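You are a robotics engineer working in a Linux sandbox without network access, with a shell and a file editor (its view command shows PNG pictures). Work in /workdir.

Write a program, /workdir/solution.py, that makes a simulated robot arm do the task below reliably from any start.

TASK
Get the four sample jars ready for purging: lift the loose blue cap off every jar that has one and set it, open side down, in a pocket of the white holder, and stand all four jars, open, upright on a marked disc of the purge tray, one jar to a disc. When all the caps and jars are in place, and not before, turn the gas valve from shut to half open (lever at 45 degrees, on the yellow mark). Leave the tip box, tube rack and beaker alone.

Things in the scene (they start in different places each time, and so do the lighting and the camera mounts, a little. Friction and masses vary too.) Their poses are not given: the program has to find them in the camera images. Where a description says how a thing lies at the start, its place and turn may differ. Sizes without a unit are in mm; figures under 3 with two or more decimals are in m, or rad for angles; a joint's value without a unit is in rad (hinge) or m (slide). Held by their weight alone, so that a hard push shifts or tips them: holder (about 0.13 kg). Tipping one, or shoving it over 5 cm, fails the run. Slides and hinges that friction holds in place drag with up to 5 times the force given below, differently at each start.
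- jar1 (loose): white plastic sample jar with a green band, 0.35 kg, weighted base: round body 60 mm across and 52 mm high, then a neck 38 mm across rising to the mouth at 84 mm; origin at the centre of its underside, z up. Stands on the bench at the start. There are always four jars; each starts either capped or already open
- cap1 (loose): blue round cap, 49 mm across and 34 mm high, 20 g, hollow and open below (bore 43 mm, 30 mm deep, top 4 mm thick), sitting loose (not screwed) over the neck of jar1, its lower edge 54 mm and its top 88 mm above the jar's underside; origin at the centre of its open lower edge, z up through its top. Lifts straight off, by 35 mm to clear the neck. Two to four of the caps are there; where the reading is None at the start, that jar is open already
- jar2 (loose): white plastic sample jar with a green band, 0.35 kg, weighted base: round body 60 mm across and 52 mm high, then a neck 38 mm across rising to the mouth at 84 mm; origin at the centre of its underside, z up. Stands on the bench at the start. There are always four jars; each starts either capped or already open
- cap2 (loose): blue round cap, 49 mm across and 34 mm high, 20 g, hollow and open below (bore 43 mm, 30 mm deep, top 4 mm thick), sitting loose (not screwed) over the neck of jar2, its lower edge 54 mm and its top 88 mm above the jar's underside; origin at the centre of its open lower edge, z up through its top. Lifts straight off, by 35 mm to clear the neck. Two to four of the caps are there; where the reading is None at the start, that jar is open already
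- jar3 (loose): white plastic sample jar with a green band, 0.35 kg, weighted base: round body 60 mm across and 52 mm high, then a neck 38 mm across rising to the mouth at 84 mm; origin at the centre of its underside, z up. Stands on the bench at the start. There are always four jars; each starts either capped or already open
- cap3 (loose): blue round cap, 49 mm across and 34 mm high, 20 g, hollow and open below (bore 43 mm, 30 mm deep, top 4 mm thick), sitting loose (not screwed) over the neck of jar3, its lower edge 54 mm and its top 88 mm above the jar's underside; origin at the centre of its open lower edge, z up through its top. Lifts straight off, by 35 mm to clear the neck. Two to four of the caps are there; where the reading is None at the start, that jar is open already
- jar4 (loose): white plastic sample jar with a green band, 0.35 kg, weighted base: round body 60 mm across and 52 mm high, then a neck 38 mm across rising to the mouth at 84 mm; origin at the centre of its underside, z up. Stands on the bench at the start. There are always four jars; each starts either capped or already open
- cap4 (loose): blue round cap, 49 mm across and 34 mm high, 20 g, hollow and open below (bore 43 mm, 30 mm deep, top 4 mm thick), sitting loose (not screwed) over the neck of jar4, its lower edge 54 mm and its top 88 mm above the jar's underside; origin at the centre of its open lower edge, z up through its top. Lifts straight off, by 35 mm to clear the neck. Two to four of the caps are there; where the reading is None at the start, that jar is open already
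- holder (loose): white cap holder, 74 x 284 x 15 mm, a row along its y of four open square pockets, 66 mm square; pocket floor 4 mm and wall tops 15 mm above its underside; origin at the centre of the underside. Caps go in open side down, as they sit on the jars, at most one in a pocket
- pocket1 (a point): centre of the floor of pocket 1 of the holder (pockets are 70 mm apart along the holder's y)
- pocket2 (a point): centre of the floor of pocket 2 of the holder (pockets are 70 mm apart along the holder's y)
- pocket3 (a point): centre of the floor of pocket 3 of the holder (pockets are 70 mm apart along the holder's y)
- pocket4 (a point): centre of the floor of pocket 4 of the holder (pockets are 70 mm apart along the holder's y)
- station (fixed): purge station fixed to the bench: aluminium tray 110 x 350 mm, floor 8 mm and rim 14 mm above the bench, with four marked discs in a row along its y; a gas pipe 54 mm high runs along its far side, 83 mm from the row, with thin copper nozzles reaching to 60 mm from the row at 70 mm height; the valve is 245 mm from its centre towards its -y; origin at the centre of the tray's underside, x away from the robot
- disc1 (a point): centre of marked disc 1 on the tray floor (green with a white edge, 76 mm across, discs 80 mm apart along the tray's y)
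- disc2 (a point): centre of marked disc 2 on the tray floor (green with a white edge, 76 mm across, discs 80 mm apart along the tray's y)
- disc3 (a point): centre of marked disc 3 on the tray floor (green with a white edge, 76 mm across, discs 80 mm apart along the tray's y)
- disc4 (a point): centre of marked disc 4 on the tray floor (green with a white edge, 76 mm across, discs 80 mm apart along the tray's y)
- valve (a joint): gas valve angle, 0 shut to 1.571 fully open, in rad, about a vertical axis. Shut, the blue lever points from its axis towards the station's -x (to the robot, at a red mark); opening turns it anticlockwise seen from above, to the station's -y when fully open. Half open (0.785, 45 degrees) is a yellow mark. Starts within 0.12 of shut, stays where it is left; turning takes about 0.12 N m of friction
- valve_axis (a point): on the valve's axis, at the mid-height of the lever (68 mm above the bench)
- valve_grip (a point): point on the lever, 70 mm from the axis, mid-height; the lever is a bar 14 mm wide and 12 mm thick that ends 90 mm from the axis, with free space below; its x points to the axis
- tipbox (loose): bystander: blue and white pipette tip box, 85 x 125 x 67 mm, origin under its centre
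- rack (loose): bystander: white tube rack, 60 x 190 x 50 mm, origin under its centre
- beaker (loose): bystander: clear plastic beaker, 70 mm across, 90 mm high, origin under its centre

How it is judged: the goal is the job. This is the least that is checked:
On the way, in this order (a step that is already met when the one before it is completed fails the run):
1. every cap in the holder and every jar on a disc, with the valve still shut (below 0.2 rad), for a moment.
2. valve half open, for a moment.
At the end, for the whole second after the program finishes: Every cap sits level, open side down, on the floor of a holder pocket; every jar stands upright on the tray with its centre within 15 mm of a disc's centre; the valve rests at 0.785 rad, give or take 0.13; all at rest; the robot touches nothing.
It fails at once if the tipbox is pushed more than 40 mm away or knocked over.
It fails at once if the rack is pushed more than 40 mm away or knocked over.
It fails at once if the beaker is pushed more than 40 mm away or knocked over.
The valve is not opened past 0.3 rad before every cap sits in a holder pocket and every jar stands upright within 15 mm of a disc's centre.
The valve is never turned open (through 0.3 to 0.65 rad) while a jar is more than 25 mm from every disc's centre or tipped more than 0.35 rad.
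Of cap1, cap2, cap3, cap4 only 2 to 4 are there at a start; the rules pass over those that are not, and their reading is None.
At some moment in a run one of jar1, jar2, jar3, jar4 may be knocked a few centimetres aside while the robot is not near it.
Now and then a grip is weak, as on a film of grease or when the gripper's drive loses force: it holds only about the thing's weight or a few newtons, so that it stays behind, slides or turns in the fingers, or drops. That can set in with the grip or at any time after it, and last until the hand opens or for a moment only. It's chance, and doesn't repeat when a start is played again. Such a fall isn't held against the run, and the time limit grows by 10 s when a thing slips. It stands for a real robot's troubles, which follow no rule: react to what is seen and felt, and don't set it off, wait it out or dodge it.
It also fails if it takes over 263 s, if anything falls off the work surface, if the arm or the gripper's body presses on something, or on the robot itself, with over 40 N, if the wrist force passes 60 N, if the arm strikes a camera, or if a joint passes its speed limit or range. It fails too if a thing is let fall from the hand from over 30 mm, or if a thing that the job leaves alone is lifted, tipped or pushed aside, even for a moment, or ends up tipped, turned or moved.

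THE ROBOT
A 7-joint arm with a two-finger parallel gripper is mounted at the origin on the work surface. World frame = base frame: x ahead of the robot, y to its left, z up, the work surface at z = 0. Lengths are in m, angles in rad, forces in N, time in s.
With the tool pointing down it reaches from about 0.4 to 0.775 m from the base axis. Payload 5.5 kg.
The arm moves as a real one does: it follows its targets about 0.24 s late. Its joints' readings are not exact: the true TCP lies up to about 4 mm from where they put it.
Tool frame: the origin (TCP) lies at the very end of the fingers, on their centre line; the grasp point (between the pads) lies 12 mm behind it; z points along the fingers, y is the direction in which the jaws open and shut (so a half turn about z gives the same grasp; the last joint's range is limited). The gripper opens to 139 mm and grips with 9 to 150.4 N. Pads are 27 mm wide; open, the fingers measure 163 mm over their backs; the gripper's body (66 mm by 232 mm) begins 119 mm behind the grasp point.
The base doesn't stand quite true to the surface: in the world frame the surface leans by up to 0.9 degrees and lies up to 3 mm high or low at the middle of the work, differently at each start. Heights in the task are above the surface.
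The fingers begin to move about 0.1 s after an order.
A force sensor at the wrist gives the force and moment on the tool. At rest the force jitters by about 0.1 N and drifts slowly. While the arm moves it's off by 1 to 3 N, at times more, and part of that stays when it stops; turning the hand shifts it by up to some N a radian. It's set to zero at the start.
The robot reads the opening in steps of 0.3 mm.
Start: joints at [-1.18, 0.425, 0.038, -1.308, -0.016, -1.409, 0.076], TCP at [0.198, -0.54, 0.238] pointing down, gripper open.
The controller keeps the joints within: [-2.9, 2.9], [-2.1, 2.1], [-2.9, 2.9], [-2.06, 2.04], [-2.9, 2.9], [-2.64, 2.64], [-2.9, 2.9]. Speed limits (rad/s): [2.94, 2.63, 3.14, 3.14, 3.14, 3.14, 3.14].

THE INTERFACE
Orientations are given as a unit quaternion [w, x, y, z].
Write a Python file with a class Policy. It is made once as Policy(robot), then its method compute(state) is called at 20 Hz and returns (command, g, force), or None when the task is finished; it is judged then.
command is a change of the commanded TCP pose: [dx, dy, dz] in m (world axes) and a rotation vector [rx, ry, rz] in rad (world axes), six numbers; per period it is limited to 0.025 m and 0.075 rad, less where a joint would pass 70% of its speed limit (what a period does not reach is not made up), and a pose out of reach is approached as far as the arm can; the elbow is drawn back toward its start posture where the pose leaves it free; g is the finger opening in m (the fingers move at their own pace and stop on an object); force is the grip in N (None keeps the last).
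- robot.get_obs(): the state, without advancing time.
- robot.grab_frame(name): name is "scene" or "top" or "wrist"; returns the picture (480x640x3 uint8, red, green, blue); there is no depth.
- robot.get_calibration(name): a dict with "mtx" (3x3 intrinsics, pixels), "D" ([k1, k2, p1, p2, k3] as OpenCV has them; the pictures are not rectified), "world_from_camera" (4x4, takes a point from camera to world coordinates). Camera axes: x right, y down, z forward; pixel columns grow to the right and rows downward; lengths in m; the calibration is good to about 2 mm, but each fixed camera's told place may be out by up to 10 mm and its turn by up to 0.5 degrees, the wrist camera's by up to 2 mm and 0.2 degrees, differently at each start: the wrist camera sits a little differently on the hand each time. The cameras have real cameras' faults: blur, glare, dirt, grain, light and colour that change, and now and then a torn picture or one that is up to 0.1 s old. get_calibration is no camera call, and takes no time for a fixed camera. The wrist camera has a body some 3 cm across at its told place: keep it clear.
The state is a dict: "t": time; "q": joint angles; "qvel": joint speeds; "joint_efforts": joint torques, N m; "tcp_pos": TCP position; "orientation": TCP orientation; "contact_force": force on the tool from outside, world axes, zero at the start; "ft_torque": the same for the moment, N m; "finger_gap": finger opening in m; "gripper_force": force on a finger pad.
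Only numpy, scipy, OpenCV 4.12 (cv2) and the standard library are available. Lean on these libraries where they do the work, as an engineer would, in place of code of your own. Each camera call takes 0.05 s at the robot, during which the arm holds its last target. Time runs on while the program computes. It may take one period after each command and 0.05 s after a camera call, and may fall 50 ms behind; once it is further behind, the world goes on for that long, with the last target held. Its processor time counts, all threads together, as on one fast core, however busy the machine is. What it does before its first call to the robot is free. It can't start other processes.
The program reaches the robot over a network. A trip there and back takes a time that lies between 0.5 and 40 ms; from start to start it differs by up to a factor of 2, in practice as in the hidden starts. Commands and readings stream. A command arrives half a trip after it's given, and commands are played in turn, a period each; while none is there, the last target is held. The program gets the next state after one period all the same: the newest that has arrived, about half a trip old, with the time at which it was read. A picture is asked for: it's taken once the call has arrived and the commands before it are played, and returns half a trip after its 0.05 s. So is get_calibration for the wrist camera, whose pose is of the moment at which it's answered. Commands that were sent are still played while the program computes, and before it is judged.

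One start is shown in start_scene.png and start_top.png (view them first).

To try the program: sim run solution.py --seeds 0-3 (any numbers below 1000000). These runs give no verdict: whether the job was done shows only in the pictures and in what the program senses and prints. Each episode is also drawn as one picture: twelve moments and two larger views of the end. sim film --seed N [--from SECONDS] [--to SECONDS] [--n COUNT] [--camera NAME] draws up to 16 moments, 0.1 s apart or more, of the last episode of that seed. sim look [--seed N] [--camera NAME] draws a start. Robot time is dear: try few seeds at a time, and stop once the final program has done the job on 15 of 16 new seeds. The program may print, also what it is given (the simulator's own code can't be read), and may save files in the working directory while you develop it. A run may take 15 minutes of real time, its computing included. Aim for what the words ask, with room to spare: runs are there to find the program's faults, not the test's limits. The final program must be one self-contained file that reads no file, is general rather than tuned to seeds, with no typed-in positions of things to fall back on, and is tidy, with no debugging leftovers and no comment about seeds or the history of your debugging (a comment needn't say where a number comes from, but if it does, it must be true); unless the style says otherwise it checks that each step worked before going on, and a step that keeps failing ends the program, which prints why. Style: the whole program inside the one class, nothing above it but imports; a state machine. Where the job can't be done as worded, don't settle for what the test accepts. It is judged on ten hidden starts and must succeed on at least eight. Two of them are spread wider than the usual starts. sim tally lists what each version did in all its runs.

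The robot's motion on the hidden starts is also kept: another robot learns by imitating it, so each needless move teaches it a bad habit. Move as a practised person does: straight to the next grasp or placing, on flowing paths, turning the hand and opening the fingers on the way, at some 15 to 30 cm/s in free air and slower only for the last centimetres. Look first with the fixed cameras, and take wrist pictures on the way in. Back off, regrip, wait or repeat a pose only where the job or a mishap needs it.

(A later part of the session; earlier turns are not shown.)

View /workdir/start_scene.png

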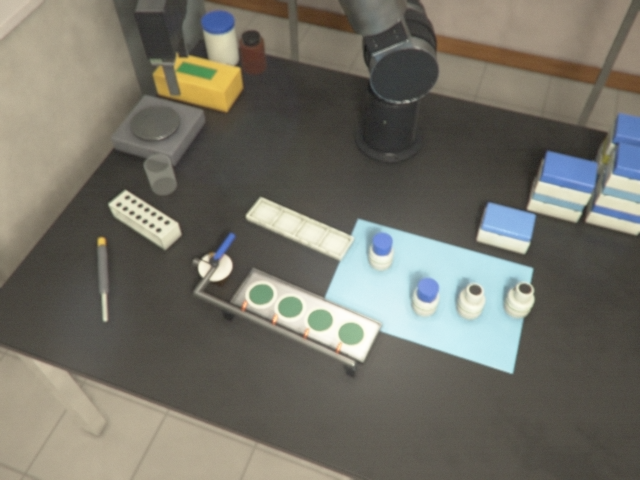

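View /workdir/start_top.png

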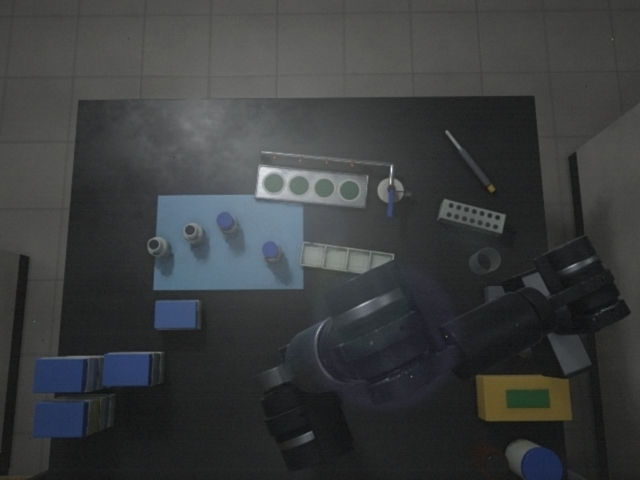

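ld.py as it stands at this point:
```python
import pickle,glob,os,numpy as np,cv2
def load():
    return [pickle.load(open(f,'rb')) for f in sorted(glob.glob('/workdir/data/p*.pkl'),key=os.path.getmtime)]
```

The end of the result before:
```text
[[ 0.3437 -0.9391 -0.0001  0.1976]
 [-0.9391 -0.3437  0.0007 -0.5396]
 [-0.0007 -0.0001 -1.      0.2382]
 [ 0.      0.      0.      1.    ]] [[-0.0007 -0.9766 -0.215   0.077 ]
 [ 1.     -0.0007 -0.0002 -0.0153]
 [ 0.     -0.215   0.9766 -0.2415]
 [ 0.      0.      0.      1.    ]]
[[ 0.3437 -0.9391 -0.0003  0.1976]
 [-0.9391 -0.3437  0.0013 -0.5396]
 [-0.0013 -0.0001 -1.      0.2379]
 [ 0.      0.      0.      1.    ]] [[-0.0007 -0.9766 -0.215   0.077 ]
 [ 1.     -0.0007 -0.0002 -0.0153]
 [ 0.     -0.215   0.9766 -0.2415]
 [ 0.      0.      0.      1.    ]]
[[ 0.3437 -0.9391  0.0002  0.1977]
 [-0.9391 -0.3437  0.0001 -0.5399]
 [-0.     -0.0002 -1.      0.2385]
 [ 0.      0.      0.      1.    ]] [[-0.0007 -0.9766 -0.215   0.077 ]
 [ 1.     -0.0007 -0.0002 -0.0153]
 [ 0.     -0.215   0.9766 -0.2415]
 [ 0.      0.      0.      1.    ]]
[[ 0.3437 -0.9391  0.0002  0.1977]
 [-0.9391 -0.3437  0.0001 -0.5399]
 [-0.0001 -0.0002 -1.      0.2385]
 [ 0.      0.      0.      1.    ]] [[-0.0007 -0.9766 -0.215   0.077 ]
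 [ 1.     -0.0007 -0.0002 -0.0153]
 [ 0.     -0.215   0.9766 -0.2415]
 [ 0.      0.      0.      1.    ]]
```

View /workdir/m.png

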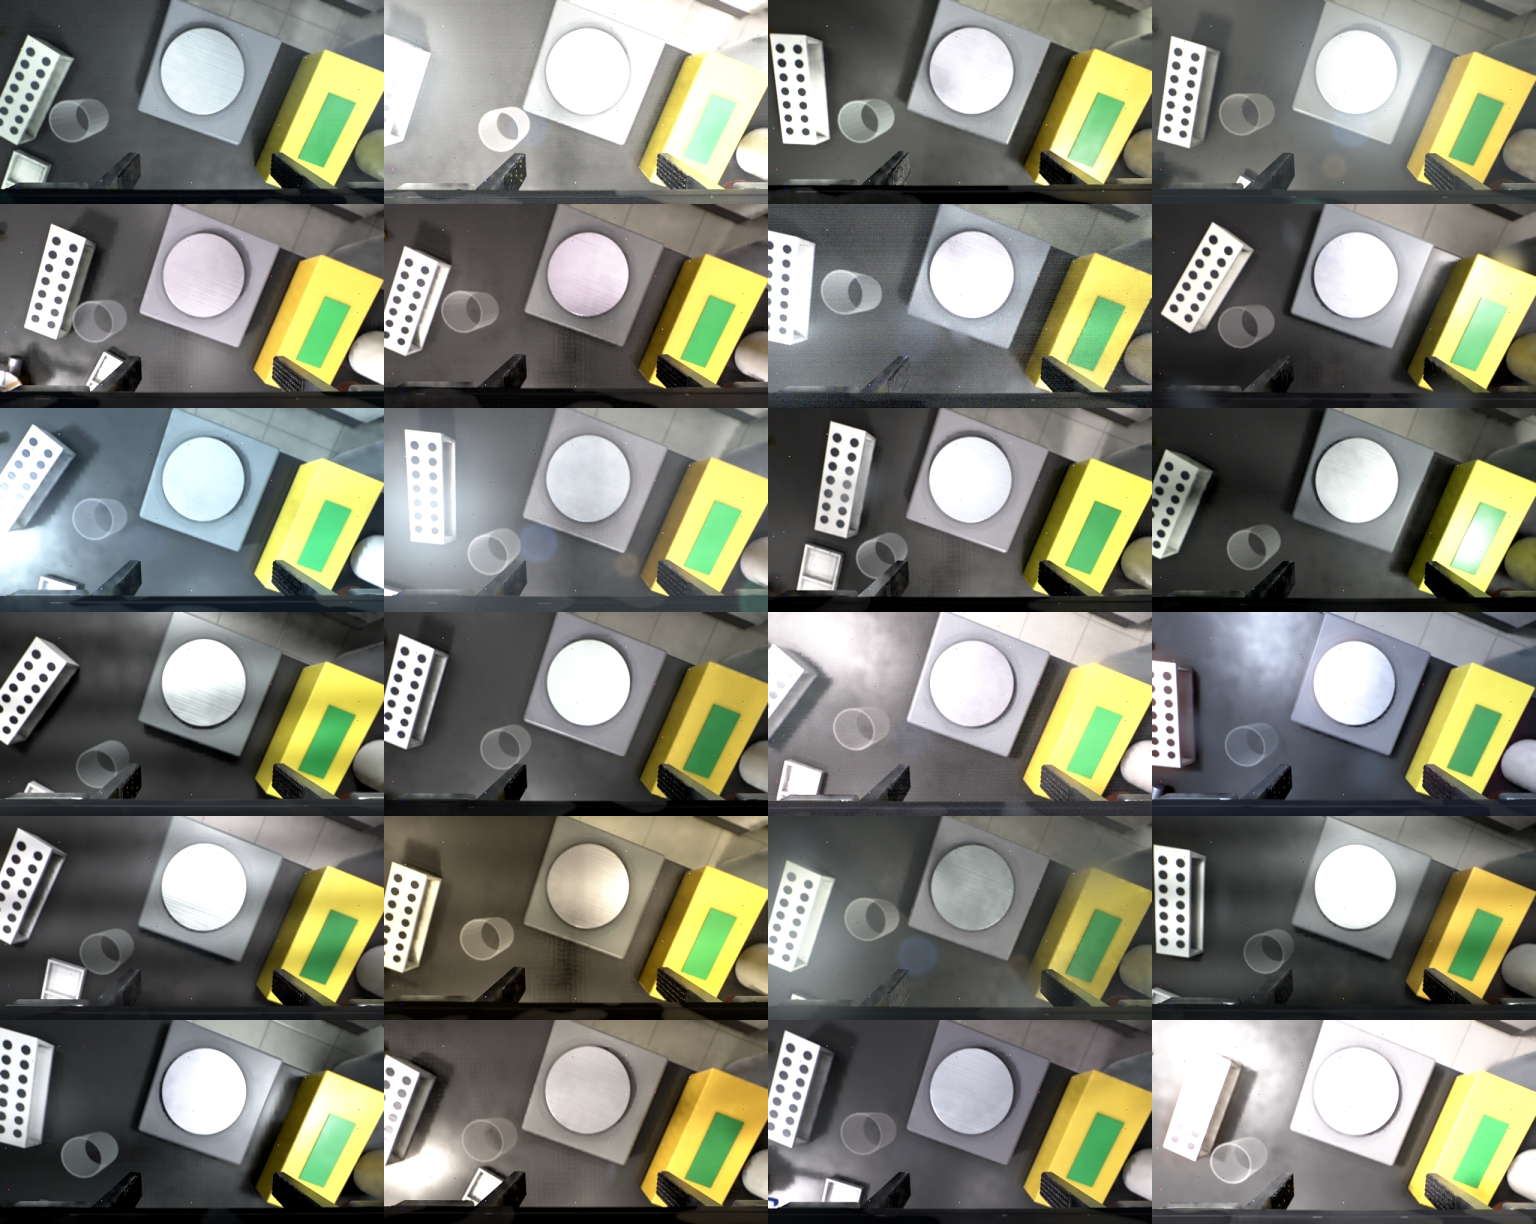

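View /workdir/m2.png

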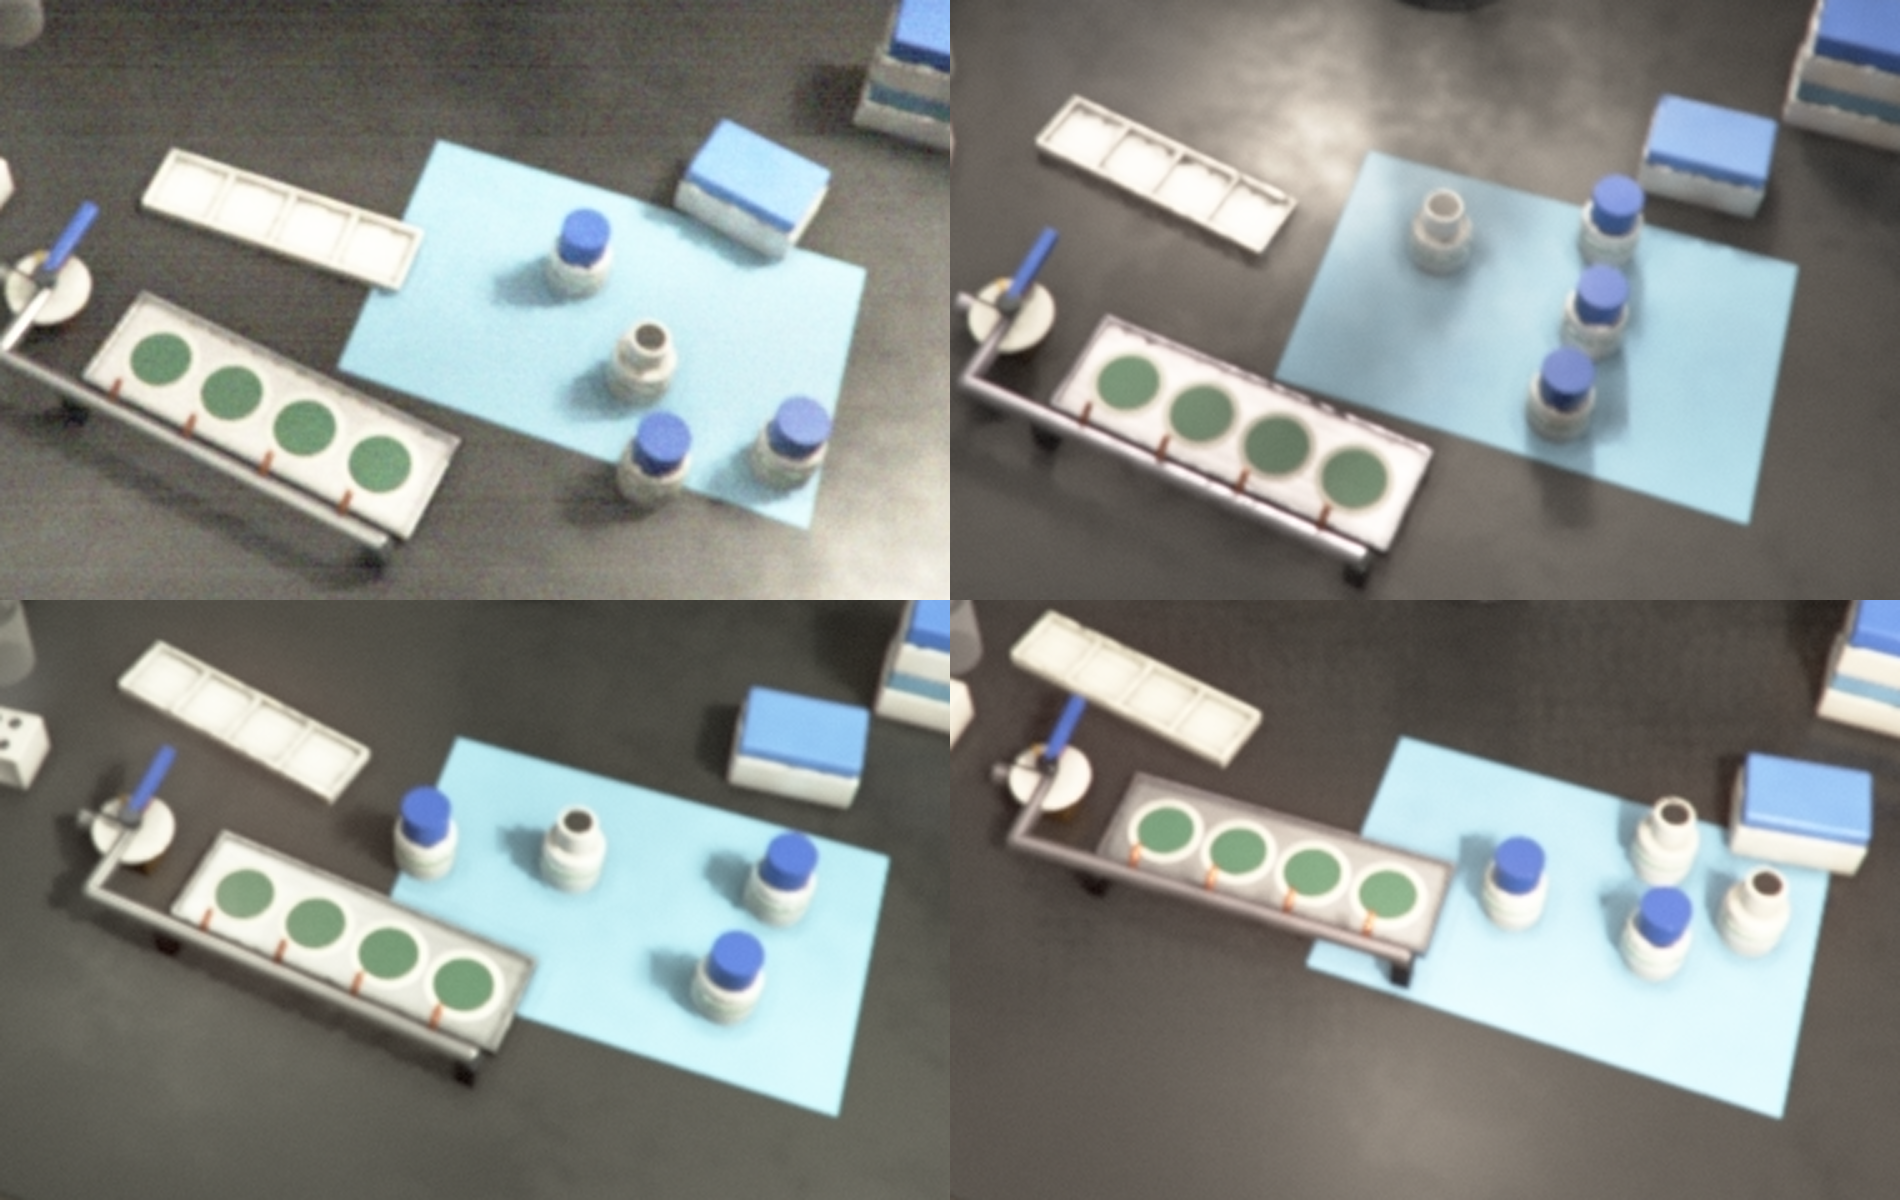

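```bash
cd /workdir; cat > r1.py <<'E'
from ld import *
D=load()
def rect(img,c,z,x0,x1,y0,y1,res):
    X,Y=np.meshgrid(np.arange(x1,x0,-res),np.arange(y1,y0,-res),indexing='ij')
    P=np.stack([X,Y,X*0+z],-1).reshape(-1,3)
    T=np.linalg.inv(c['world_from_camera'])
    uv=cv2.projectPoints(P,cv2.Rodrigues(T[:3,:3])[0],T[:3,3],c['mtx'],c['D'])[0].reshape(*X.shape,2).astype('f4')
    return cv2.remap(img,uv,None,cv2.INTER_CUBIC)
rows=[]
for k in (10,4):
  d=D[k]
  for z in (.008,.074):
    rows.append(np.hstack([rect(np.mean(d[n],0).astype('u1'),d['c'+n],z,.3,.75,-.45,.35,.001) for n in ('scene','top')]))
cv2.imwrite('m.png',np.vstack(rows)[:,:,::-1])
cv2.imwrite('m2.png',np.hstack([cv2.resize(D[k]['scene'][0][0:130,110:240,::-1],None,fx=4,fy=4,interpolation=cv2.INTER_CUBIC) for k in (7,17,22)]))
E
python3 r1.py
```

View /workdir/m.png

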